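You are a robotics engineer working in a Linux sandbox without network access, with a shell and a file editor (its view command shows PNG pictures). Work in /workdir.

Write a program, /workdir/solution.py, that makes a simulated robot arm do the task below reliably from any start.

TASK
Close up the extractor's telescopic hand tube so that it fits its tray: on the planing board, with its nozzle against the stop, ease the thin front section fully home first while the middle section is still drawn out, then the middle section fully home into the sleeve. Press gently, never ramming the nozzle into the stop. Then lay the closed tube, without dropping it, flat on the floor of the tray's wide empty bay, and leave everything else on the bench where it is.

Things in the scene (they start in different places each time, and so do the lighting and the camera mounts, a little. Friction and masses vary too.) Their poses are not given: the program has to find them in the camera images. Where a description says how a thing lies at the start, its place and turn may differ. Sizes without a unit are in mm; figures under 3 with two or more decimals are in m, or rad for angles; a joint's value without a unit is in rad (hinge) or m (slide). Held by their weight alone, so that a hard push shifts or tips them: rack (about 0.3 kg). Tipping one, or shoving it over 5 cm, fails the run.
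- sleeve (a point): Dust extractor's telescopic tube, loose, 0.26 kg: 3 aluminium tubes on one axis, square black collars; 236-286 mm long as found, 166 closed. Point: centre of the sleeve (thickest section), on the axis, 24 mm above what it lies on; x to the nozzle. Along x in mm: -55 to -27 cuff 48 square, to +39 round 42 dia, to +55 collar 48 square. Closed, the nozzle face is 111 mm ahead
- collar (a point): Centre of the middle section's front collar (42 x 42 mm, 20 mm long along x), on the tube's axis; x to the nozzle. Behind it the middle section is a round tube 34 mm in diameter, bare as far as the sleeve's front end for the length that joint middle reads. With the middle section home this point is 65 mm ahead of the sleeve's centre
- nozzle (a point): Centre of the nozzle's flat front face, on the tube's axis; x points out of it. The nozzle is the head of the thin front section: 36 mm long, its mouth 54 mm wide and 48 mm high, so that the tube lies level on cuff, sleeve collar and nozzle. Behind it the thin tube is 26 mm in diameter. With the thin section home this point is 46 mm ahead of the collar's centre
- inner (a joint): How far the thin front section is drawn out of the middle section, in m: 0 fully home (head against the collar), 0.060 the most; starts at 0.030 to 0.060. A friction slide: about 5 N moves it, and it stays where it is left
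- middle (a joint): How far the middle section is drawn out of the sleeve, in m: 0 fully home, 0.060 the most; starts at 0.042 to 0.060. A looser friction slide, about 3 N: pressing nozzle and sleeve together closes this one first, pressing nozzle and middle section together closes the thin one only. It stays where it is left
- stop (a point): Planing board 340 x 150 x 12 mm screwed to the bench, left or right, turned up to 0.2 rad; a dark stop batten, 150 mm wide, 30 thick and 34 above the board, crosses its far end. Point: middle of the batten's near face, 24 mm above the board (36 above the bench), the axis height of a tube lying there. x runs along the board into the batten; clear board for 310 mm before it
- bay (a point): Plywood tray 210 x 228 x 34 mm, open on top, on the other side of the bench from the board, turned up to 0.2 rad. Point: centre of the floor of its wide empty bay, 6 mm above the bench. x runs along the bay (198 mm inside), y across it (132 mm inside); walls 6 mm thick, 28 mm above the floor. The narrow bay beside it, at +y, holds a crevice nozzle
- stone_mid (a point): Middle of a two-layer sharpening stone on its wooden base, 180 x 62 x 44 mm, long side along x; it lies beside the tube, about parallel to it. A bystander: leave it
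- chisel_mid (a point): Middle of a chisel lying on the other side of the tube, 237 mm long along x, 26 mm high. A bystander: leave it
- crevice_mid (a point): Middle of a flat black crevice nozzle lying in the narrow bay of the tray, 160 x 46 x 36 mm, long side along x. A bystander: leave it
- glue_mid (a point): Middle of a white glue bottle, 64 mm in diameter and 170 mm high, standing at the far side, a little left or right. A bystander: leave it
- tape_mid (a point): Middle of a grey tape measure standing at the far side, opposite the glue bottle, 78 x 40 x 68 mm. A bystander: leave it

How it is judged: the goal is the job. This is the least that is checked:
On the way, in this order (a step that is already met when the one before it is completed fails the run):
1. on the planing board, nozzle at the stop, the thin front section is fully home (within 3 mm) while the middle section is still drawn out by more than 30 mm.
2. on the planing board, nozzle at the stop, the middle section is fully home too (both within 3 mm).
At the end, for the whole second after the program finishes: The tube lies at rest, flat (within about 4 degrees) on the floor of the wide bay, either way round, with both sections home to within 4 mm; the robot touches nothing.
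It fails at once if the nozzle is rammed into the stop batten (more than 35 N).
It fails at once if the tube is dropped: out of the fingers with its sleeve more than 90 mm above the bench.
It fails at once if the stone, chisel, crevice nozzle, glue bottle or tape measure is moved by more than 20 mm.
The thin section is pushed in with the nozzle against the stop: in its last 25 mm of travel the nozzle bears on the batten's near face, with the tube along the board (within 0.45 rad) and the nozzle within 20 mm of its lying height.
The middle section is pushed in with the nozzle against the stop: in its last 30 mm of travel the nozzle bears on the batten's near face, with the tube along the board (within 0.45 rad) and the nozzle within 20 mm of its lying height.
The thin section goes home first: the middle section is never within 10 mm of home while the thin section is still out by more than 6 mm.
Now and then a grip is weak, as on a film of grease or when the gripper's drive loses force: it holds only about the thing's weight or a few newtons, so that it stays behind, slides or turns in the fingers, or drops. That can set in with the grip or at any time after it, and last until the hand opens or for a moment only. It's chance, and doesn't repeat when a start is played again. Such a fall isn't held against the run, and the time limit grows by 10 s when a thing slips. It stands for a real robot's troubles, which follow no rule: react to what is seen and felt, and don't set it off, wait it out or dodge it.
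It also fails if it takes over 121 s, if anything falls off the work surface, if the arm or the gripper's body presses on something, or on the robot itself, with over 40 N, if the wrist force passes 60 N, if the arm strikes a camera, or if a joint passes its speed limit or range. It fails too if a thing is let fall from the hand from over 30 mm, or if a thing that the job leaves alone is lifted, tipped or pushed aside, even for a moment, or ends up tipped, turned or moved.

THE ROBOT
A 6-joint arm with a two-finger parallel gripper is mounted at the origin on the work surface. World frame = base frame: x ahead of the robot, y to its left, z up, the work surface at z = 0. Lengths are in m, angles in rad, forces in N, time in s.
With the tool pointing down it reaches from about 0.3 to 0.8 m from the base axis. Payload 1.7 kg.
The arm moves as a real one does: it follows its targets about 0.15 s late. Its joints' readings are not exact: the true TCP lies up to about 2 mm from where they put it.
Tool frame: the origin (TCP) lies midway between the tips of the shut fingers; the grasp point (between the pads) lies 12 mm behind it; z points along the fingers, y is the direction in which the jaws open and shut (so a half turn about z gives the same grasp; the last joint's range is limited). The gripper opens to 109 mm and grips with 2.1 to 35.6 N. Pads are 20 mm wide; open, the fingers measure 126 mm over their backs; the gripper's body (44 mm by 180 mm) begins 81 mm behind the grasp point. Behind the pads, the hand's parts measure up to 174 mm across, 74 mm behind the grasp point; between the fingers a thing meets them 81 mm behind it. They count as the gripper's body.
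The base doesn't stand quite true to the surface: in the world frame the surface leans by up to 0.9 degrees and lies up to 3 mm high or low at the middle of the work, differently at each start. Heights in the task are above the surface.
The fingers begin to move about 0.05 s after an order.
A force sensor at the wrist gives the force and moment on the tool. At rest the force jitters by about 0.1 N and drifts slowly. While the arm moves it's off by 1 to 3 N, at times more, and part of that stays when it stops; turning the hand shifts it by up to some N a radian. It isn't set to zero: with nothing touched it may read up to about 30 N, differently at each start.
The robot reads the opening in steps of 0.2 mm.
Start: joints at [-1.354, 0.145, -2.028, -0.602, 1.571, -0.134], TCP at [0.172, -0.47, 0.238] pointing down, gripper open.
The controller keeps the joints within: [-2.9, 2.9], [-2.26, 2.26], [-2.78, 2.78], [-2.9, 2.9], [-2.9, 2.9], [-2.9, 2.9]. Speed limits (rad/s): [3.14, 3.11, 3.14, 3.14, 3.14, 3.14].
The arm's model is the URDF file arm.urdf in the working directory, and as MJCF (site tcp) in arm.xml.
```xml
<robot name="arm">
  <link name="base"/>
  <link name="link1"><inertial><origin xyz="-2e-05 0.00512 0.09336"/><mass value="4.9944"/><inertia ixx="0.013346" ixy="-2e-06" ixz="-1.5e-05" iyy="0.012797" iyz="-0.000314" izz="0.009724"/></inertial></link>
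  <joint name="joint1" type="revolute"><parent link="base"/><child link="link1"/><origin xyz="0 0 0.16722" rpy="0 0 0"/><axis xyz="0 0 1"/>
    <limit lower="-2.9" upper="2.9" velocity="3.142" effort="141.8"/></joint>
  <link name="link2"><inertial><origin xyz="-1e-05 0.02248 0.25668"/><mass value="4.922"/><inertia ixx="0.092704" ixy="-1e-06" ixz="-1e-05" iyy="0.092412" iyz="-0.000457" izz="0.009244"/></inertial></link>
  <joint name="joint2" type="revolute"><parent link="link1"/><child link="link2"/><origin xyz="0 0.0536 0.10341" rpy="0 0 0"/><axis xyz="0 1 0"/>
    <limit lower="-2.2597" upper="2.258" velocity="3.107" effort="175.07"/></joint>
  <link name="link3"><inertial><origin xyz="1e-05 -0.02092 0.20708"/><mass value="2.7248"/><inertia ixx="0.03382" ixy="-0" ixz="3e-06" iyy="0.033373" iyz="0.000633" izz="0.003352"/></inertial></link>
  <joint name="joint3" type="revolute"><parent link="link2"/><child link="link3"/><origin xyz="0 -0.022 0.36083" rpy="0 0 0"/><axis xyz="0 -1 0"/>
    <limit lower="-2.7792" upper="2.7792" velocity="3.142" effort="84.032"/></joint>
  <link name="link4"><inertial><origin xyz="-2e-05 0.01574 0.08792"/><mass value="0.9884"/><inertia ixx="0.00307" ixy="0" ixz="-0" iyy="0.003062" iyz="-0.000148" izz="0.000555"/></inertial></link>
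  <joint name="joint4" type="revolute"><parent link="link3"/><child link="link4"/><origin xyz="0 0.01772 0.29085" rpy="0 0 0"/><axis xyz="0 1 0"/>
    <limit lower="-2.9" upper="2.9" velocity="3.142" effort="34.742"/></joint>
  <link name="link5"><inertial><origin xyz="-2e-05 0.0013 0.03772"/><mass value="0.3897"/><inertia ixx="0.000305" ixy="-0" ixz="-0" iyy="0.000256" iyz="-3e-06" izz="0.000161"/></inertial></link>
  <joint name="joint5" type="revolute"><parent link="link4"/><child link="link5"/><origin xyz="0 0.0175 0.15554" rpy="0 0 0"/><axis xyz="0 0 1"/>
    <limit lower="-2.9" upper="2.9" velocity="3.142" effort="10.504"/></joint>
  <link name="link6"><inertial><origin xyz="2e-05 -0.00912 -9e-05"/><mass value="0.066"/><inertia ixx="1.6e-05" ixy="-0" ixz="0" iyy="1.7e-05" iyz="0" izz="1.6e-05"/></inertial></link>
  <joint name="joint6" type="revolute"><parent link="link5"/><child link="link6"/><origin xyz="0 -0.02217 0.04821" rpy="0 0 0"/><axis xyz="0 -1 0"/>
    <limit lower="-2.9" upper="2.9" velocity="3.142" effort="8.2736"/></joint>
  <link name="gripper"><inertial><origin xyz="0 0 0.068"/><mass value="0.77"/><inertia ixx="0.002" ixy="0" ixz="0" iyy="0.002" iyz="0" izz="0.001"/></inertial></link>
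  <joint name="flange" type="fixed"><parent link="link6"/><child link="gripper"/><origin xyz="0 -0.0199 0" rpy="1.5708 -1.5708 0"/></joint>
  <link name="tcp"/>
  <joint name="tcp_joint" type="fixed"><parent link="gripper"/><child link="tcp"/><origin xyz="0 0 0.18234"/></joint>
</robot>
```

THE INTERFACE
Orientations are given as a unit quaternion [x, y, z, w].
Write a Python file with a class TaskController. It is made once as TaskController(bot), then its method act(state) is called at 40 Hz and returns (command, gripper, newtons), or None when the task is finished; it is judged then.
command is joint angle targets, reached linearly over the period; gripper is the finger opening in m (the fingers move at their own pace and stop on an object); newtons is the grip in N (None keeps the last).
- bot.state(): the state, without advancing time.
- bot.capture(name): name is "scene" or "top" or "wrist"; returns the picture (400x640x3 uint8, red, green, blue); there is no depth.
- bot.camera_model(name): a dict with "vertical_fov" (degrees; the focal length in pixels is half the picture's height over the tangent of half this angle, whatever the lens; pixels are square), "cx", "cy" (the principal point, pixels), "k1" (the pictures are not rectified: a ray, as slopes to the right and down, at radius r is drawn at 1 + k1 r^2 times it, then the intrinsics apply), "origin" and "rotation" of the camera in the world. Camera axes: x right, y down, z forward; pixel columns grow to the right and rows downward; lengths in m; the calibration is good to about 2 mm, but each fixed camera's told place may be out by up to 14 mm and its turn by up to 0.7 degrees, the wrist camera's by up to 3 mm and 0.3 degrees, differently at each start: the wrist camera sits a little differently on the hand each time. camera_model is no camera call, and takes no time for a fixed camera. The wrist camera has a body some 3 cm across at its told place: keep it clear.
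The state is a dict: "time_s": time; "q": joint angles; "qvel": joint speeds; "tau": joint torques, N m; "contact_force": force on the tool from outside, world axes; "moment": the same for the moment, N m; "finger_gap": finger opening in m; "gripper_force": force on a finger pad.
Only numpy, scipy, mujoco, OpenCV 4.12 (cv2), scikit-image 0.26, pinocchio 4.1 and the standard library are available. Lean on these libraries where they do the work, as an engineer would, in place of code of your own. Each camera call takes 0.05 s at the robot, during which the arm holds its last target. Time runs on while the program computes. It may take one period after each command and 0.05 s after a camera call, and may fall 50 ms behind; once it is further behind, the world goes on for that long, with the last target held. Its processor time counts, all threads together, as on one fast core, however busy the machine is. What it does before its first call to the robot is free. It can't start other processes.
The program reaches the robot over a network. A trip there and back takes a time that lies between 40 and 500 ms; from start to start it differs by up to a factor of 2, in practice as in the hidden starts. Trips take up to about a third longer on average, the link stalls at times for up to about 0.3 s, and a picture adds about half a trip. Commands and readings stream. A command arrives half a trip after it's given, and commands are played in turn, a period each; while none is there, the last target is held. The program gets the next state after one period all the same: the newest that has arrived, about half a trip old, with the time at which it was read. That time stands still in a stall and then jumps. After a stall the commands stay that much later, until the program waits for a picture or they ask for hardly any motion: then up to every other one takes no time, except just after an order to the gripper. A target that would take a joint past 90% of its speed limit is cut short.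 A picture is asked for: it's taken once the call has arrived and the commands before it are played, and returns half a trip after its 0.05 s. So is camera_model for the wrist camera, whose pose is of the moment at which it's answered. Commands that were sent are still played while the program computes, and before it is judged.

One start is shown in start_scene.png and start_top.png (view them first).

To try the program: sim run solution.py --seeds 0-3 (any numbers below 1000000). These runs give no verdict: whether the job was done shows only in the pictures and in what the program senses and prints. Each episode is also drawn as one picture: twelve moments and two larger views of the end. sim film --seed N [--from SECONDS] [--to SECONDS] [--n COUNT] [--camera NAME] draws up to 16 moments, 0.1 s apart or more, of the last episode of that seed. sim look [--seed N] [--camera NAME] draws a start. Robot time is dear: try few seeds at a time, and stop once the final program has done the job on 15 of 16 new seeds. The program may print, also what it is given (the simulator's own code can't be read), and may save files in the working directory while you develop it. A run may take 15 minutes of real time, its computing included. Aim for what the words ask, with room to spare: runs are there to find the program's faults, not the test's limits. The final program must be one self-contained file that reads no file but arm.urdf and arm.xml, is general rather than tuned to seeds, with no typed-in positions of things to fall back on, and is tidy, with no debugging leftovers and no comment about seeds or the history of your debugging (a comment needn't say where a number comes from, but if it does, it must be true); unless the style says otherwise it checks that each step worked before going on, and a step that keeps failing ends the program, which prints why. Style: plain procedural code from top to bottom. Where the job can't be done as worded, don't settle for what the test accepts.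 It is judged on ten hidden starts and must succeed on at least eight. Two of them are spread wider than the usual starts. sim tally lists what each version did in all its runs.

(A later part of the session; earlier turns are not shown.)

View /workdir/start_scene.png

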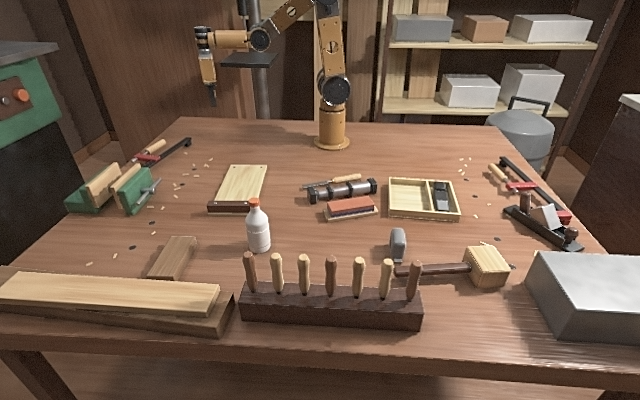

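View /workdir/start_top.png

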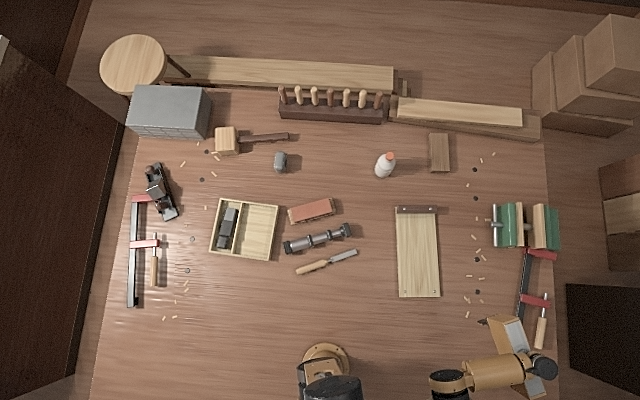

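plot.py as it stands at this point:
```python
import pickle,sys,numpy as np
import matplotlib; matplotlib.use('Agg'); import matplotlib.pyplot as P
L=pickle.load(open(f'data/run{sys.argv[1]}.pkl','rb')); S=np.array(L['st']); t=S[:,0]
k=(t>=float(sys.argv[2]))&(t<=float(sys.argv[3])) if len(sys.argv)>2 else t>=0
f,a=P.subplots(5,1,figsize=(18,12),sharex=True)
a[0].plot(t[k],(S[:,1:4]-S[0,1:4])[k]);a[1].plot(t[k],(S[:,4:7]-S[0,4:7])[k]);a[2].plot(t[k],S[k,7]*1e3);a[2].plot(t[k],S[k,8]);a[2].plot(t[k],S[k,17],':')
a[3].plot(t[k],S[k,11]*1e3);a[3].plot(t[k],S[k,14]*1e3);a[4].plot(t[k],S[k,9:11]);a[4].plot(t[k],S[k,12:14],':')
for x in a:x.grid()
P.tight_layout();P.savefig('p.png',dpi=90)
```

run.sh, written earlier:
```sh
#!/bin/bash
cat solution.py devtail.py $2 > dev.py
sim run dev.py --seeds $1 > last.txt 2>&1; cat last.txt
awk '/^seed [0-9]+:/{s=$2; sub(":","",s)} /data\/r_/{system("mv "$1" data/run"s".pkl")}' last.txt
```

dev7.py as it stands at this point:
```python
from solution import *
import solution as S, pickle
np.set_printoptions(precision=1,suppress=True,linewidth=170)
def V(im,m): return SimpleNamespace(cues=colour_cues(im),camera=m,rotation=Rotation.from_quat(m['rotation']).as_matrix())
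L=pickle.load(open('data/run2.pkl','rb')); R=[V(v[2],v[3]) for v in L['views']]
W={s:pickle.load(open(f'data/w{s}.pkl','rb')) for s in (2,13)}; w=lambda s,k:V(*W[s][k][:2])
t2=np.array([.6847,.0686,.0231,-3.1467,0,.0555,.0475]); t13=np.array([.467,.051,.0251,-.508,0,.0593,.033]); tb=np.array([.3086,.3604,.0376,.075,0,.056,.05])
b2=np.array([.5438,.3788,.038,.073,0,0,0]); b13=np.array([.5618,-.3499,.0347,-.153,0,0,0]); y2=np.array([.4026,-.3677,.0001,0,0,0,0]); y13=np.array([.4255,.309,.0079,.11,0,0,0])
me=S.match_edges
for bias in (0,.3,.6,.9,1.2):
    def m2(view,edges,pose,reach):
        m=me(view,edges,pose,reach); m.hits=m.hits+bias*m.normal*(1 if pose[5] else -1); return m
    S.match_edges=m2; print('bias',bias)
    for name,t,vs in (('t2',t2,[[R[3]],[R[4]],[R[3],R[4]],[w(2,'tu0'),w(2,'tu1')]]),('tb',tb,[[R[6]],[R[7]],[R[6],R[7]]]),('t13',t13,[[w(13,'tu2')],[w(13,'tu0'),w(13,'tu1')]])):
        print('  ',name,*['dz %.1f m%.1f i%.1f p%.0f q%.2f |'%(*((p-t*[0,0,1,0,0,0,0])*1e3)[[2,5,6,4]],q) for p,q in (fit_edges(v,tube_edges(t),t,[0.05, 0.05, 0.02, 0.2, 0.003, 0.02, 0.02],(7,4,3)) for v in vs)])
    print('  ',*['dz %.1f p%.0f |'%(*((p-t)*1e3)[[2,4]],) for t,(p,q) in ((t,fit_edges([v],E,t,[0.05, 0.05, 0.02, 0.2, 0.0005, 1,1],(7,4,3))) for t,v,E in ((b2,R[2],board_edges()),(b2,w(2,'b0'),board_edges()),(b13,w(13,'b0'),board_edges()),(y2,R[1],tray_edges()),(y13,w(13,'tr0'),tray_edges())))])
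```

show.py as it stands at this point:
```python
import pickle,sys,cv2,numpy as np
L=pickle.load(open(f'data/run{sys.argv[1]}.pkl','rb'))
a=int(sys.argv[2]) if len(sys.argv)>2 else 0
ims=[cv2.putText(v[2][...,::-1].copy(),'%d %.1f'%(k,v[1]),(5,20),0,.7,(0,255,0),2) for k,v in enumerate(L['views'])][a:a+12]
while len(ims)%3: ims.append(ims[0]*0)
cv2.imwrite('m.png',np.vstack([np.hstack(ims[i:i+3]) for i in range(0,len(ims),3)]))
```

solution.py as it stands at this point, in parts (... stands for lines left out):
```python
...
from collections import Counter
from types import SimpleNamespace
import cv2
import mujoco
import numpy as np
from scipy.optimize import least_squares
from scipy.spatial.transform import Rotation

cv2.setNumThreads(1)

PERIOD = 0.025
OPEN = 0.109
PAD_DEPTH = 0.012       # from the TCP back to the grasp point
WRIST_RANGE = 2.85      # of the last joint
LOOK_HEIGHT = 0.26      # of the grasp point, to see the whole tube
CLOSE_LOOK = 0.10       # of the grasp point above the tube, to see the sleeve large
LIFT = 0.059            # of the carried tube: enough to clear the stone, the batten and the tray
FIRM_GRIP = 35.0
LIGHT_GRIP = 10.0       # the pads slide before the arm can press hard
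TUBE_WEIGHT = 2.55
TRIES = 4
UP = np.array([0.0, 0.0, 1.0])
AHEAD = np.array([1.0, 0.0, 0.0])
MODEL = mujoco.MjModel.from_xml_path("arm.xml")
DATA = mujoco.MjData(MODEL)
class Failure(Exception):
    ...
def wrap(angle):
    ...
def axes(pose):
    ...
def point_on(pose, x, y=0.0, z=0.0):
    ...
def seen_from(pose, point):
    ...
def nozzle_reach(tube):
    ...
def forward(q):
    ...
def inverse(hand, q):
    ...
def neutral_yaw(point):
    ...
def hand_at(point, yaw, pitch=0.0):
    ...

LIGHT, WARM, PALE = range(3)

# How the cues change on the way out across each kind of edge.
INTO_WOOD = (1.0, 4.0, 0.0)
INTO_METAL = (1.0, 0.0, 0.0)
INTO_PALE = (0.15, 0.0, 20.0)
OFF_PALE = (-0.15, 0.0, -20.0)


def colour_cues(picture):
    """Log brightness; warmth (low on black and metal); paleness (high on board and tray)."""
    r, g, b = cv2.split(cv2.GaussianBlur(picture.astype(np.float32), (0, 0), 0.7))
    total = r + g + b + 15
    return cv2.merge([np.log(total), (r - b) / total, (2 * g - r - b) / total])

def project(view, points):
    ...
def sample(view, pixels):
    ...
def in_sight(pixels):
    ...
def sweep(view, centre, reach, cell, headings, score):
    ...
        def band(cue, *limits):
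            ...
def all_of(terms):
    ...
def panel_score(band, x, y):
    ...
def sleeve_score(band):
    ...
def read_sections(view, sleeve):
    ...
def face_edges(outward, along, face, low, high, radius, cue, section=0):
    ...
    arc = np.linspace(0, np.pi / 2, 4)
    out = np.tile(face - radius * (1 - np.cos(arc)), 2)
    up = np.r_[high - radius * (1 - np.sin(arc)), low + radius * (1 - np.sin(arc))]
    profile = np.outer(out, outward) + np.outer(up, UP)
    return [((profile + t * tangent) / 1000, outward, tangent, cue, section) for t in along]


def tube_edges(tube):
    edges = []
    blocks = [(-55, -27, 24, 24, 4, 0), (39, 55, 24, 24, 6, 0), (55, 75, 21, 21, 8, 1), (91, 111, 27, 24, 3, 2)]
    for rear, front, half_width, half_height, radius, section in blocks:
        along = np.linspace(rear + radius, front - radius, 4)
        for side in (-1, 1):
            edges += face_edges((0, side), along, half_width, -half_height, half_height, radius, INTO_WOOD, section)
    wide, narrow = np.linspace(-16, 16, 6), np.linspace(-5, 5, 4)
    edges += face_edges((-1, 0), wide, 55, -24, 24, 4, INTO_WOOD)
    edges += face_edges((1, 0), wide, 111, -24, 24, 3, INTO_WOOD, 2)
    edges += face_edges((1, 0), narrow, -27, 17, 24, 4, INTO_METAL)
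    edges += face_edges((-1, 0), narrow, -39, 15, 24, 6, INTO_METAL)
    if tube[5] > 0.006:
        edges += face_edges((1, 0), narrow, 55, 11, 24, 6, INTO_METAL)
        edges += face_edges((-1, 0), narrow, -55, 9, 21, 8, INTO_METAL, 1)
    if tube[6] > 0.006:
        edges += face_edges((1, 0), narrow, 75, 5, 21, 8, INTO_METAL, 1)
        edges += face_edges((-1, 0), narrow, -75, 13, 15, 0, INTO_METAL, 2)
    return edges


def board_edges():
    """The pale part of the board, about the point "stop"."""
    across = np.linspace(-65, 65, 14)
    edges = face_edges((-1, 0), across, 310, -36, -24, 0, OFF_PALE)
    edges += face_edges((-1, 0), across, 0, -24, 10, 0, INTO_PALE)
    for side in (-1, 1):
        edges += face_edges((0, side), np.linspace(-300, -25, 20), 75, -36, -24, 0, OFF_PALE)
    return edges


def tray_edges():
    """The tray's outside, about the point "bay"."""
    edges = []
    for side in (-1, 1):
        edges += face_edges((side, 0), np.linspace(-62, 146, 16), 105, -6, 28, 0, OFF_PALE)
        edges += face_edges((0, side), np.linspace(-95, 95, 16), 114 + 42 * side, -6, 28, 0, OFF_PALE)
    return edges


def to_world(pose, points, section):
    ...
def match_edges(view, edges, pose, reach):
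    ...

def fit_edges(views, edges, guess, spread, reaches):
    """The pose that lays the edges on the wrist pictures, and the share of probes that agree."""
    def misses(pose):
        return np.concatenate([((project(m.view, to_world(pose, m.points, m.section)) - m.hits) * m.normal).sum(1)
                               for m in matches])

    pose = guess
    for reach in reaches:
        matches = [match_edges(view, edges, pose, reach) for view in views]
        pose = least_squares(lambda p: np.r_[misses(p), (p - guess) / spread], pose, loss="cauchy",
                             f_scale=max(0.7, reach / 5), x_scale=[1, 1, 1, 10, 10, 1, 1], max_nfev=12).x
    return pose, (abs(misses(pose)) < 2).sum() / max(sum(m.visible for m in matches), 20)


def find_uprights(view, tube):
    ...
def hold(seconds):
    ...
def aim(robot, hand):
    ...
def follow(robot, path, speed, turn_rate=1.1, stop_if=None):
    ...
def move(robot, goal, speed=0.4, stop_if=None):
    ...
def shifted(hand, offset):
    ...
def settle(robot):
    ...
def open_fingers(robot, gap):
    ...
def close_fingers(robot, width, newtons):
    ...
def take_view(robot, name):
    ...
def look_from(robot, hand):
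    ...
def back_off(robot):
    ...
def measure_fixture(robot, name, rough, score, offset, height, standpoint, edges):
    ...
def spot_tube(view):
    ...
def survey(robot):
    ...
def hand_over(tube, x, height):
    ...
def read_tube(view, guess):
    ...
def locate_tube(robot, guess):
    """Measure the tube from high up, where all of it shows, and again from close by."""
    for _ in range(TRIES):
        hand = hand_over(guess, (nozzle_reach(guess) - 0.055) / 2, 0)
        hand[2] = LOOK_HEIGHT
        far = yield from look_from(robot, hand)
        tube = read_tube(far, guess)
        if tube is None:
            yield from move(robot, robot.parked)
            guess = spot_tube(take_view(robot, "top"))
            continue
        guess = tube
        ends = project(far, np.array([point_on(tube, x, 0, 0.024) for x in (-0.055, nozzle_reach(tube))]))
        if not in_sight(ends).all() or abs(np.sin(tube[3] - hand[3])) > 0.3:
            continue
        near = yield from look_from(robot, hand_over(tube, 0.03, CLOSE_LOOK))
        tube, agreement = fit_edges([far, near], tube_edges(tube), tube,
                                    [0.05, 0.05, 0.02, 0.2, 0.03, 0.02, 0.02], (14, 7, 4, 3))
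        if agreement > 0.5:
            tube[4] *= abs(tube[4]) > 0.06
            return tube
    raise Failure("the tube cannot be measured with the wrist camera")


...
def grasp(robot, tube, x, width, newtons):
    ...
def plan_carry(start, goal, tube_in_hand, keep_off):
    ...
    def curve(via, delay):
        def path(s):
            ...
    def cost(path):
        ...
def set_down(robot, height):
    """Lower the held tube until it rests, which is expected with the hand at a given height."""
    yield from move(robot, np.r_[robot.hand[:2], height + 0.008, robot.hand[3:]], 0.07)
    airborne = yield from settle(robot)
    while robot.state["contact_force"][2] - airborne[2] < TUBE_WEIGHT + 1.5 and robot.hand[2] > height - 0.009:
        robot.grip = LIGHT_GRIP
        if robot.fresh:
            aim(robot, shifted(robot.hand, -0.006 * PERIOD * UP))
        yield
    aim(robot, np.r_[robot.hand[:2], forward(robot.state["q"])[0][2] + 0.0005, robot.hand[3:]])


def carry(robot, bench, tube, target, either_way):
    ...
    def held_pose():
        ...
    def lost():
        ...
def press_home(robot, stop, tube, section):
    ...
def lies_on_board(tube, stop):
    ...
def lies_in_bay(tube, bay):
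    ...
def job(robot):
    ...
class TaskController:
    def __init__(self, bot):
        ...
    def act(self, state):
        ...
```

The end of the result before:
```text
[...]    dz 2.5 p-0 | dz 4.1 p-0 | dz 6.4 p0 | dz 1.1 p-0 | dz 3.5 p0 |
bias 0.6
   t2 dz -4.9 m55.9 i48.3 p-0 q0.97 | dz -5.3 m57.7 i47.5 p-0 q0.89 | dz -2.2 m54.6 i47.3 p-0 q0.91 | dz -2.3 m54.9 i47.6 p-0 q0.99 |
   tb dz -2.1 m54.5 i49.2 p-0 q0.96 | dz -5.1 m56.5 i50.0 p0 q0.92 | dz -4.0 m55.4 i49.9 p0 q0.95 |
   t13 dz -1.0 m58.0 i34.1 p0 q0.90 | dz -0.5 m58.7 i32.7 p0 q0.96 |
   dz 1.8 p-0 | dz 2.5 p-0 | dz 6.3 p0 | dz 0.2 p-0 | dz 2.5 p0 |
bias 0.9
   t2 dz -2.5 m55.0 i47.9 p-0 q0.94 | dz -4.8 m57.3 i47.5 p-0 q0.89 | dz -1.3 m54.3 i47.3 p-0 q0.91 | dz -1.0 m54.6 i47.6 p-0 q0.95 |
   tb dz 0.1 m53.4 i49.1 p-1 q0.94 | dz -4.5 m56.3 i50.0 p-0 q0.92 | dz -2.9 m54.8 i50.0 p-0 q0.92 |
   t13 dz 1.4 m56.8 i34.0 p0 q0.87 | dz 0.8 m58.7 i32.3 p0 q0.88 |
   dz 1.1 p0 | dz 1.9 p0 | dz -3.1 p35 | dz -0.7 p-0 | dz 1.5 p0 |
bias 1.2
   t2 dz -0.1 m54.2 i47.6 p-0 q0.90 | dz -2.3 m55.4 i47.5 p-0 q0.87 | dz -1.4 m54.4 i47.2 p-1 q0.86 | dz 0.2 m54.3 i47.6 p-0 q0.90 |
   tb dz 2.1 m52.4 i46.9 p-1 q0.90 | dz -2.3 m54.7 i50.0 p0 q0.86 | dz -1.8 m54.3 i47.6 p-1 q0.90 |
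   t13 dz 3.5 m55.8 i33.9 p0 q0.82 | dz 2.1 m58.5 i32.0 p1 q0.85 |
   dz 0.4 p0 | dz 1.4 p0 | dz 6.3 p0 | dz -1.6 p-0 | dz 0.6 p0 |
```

```bash
cd /workdir; cat > dev8.py <<'E'
exec(open('dev7.py').read().split('me=S.match')[0])
names=[n+s for n in ('cuff','ring','col','noz') for s in 'RL' for _ in range(4)]+['rear']*6+['front']*6+[n for n in ('cuffF','ringB','ringF','colB','colF','nozB') for _ in range(4)]
for t,v,lab in ((t2,R[3],'far'),(tb,R[6],'far'),(t13,w(13,'tu2'),'far'),(t2,R[4],'near'),(tb,R[7],'near')):
    t=t+[0,0,.001,0,0,0,0];E=tube_edges(t); p=t
    for it in range(3):
        m=match_edges(v,E,p,4)
        f=lambda d:((project(v,to_world(t+[d[0],d[1],0,d[2],0,d[3],d[4]],m.points,m.section))-m.hits)*m.normal).sum(1)
        d=least_squares(lambda d:np.r_[f(d),d[3:]*100],np.zeros(5),loss='soft_l1').x; p=t+[d[0],d[1],0,d[2],0,d[3],d[4]]
    o={}
    for n,e in zip(names,E):
        m=match_edges(v,[e],p,4)
        if len(m.hits): o.setdefault(n,[]).append(-((project(v,to_world(p,m.points,m.section))-m.hits)*m.normal).sum())
    print(lab,{k:round(float(np.median(x)),1) for k,x in o.items()},p[5:]*1e3)
ims=[cv2.resize(L['views'][k][2][:,250:400,::-1],None,fx=3.2,fy=3.2,interpolation=cv2.INTER_CUBIC) for k in (4,7,5,8)]
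cv2.imwrite('m.png',np.hstack(ims))
E
python3 dev8.py
```

View /workdir/m.png

```text
far {'cuffR': -1.8, 'cuffL': -1.1, 'ringR': -1.2, 'ringL': -1.0, 'colR': -1.2, 'colL': -1.6, 'nozR': -1.1, 'nozL': -1.1, 'rear': -1.4, 'front': 0.1, 'cuffF': 0.0, 'ringB': 1.0, 'ringF': -1.5, 'colB': -0.6, 'colF': -0.6, 'nozB': 0.2} [53.7 46.2]
far {'cuffR': -0.9, 'cuffL': -1.3, 'ringR': -0.9, 'ringL': -0.6, 'colR': -1.2, 'colL': -1.1, 'nozR': -0.8, 'nozL': -0.8, 'rear': -1.3, 'front': 0.4, 'cuffF': 0.1, 'ringB': 0.7, 'ringF': -0.8, 'colB': -0.0, 'colF': -0.0, 'nozB': 0.7} [53.8 47.7]
far {'cuffR': -0.7, 'cuffL': -0.9, 'ringR': -0.7, 'ringL': -0.7, 'colR': -1.2, 'colL': -1.1, 'nozR': -1.0, 'nozL': -1.2, 'rear': -1.0, 'front': 0.4, 'cuffF': -0.3, 'ringB': 0.7, 'ringF': -0.3, 'colB': 0.5, 'colF': 0.7, 'nozB': 0.9} [58.1 32.3]
near {'cuffR': -2.5, 'cuffL': -2.1, 'ringR': -1.7, 'ringL': -1.8, 'colR': -1.9, 'colL': -1.9, 'rear': -1.5, 'cuffF': -0.5, 'ringB': 1.8, 'ringF': -3.3, 'colB': 0.3} [54.1 47.5]
near {'cuffR': -2.1, 'cuffL': -2.1, 'ringR': -1.8, 'ringL': -1.5, 'colR': -2.0, 'colL': -2.4, 'rear': -3.2, 'cuffF': 0.2, 'ringB': 1.0, 'ringF': -1.2, 'colB': 0.0, 'colF': -0.1} [53.2 50. ]
```

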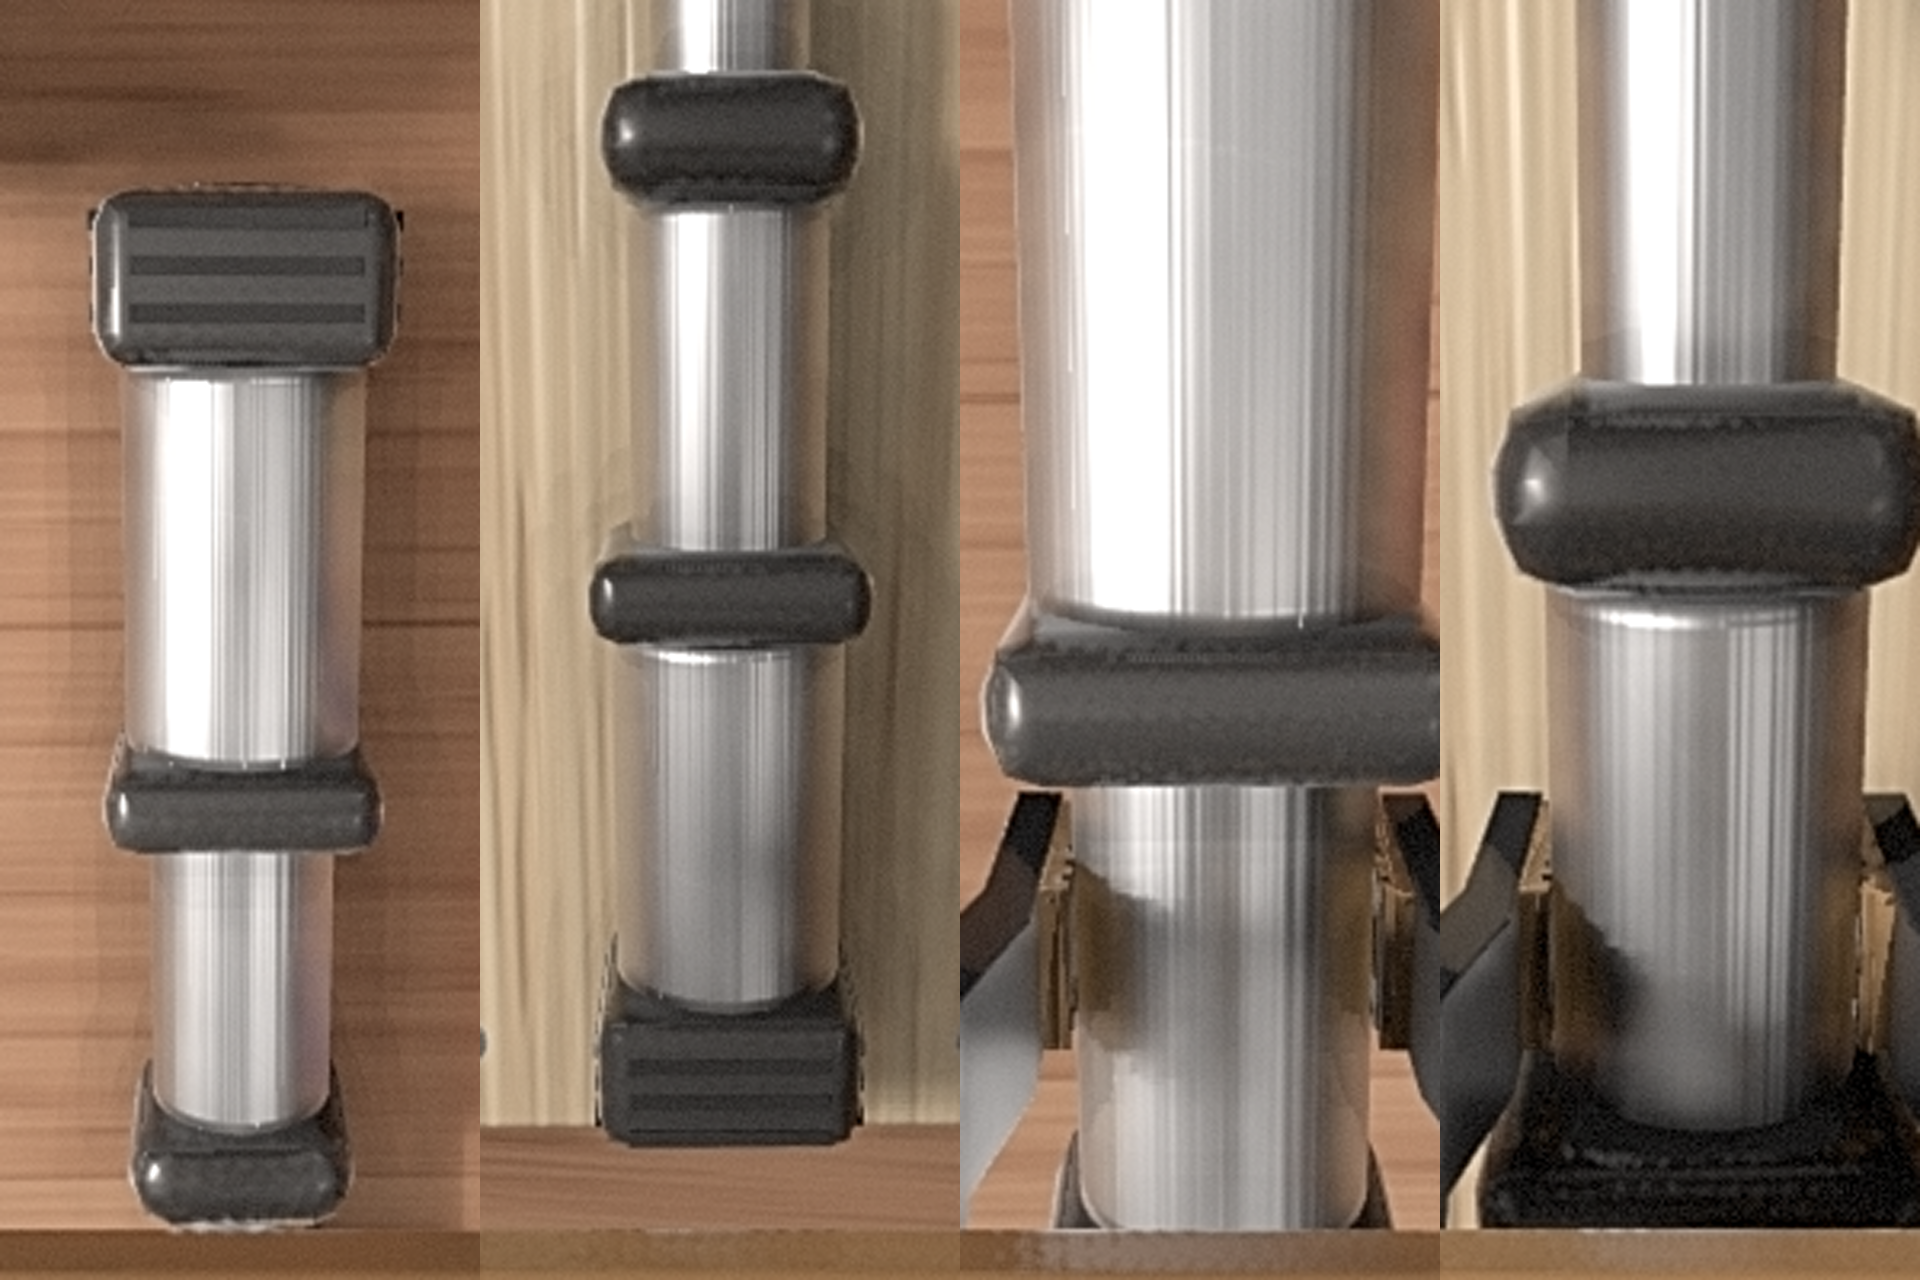

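```bash
cd /workdir; python3 - <<'E'
s=open('solution.py').read()
def rep(a,b):
    global s
    assert a in s,a
    s=s.replace(a,b)
rep('''def tube_edges(tube):
    edges = []''','''def tube_edges(tube):
    """The black blocks, about the point "sleeve". Their glossy rims make them look a little small."""
    gloss = 0.9
    edges = []''')
rep("edges += face_edges((0, side), along, half_width, -half_height, half_height, radius, INTO_WOOD, section)","edges += face_edges((0, side), along, half_width - gloss, -half_height, half_height, radius,\n                                INTO_WOOD, section)")
rep("wide, 55, -24","wide, 55 - gloss, -24")
rep("wide, 111, -24","wide, 111 - gloss, -24")
rep("narrow, 55, 11","narrow, 55 - gloss, 11")
rep("across, 310,","across, 310 + BLOOM,"); rep("across, 0, -24","across, -BLOOM, -24"); rep("20), 75,","20), 75 + BLOOM,"); rep("16), 105,","16), 105 + BLOOM,"); rep("114 + 42 * side,","114 + 42 * side + BLOOM,")
rep("OFF_PALE = (-0.15, 0.0, -20.0)\n","OFF_PALE = (-0.15, 0.0, -20.0)\nBLOOM = 0.7             # mm by which pale wood seems to spill over its edges\n")
rep('''    pose = guess
    for reach in reaches:''','''    def residuals(pose, tolerance):
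        miss = misses(pose)
        return np.r_[0.5 * miss / np.hypot(1, miss / tolerance), (pose - guess) / spread]

    pose = guess
    for reach in reaches:''')
rep('''least_squares(lambda p: np.r_[misses(p), (p - guess) / spread], pose, loss="cauchy",
                             f_scale=max(0.7, reach / 5), x_scale=[1, 1, 1, 10, 10, 1, 1], max_nfev=12).x''','''least_squares(residuals, pose, args=(reach / 2,), x_scale=[1, 1, 1, 10, 10, 1, 1], max_nfev=20).x''')
rep("LOOK_HEIGHT = 0.26 ","LOOK_HEIGHT = 0.27 ")
rep('''        hand[2] = LOOK_HEIGHT
''','''        hand[:3] = *point_on(hand, 0.025)[:2], LOOK_HEIGHT
''')
rep("robot.hand[2] > height - 0.009","robot.hand[2] > height - 0.014"); rep("-0.006 * PERIOD","-0.007 * PERIOD"); rep("height + 0.008","height + 0.007")
open('solution.py','w').write(s)
E
cat > plot.py <<'E'
import pickle,sys,numpy as np,cv2
L=pickle.load(open(f'data/run{sys.argv[1]}.pkl','rb')); S=np.array(L['st']); S[:,1:7]-=S[0,1:7]
if len(sys.argv)>2: S=S[(S[:,0]>=float(sys.argv[2]))&(S[:,0]<=float(sys.argv[3]))]
t=S[:,0]; W,H=1800,260; out=[]
for name,Y in (('F',S[:,1:4]),('M',S[:,4:7]),('gap,gforce,cmd',np.c_[S[:,7]*1e3,S[:,8],S[:,17]]),('z',S[:,[11,14]]*1e3),('x',S[:,[9,12]]*1e3)):
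    im=np.full((H,W,3),255,'u1'); lo,hi=Y.min(),Y.max()+1e-9
    fx=lambda v:60+(v-t[0])/(t[-1]-t[0])*(W-70); fy=lambda v:H-15-(v-lo)/(hi-lo)*(H-25)
    for v in np.linspace(lo,hi,7): cv2.line(im,(60,int(fy(v))),(W,int(fy(v))),(220,)*3); cv2.putText(im,'%.3g'%v,(0,int(fy(v))+4),0,.45,(0,0,0))
    for v in np.arange(np.ceil(t[0]),t[-1],1 if t[-1]-t[0]<35 else 5): cv2.line(im,(int(fx(v)),0),(int(fx(v)),H),(220,)*3); cv2.putText(im,'%d'%v,(int(fx(v)),H-2),0,.45,(0,0,0))
    for y,c in zip(Y.T,((0,0,255),(0,160,0),(255,0,0))): cv2.polylines(im,[np.c_[fx(t),fy(y)].astype('i4')],False,c)
    cv2.putText(im,name,(70,15),0,.5,(0,0,0)); out.append(im)
cv2.imwrite('p.png',np.vstack(out))
E
sed -i 's/for bias in (0,.3,.6,.9,1.2)/for bias in (0,)/' dev7.py; python3 dev7.py; ./run.sh 13; python3 show.py 13 3; python3 plot.py 13
```

View /workdir/m.png

View /workdir/p.png

```text
bias 0
   t2 dz -1.3 m54.7 i47.5 p-0 q1.00 | dz -1.2 m55.9 i47.5 p-0 q0.91 | dz 0.2 m54.3 i46.6 p-0 q0.94 | dz -0.5 m54.4 i47.3 p-0 q0.96 |
   tb dz 0.8 m53.7 i48.8 p-0 q0.97 | dz -1.3 m53.8 i50.0 p-0 q0.98 | dz -1.4 m54.0 i50.3 p0 q0.97 |
   t13 dz 2.2 m57.6 i33.2 p-0 q0.97 | dz 1.2 m57.9 i33.1 p-0 q0.96 |
   dz 0.4 p-0 | dz 1.8 p-0 | dz 4.5 p0 | dz -0.4 p-0 | dz 2.0 p0 |
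seed 13: ran (76.53 s, 1.17 s of it while the program computed)
  peaks (forces smoothed over 0.04 s; joint_speed as a share of its limit): {'wrist_N': 22.99, 'joint_speed': 0.51}
  printed:
      0.0-  2.1 measure_fixture [ 559.5 -349.    37.5 -150.7    0.     0.     0. ]   ['1.00 z38 p0 m0.0 i0.0']
      2.1-  4.8 measure_fixture [424.9 308.6   8.8 112.7   0.    0.    0. ]   ['1.00 z9 p0 m0.0 i0.0']
      4.8-  8.9 locate_tube [ 467.7   51.    24.7 -515.9    0.    59.    34.6]   ['1.00 z25 p1 m58.4 i33.3', '0.82 z25 p25 m59.0 i34.6']
     16.4- 19.2 set_down   touch dz -0.7 
     20.3- 23.7 locate_tube [ 342.5 -317.8   37.1 -153.1    0.    58.8   34.4]   ['0.99 z40 p-9 m58.2 i32.6', '0.92 z37 p7 m58.8 i34.4']
     23.7- 32.5 press_home [ 391.3 -325.2   37.1 -150.7    0.    58.8    0. ] True  
     33.6- 36.8 locate_tube [ 389.9 -327.1   37.  -153.2    0.    58.3    3.8]   ['0.97 z39 p-5 m57.7 i2.3', '0.93 z37 p2 m58.3 i3.8']
     36.8- 41.2 press_home [ 391.5 -327.3   37.  -150.7    0.    58.3    0. ] True  
     42.4- 45.5 locate_tube [ 389.4 -328.8   36.8 -155.1    0.    58.5    2.6]   ['0.95 z40 p-2 m57.8 i1.1', '0.95 z37 p4 m58.5 i2.6']
     45.5- 54.9 press_home [ 446.4 -337.5   36.8 -150.7    0.     0.     2.6] True  
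     56.0- 59.2 locate_tube [ 448.7 -339.6   37.8 -145.2   -0.    -1.     0.6]   ['1.00 z38 p-12 m0.6 i0.9', '0.88 z38 p-7 m-1.0 i0.6']
     67.7- 70.2 set_down   touch dz 2.4 
     71.3- 74.5 locate_tube [397.8 304.6  34.8 109.2  -0.   -1.7  -0.3]   ['0.98 z36 p-3 m0.0 i0.1', '0.91 z35 p-1 m-1.7 i-0.3']
    done: the closed tube lies in the bay
    data/r_39342139.pkl
seed 13 drawn, picture: /workdir/pics/film_45_13.png
1 run
```

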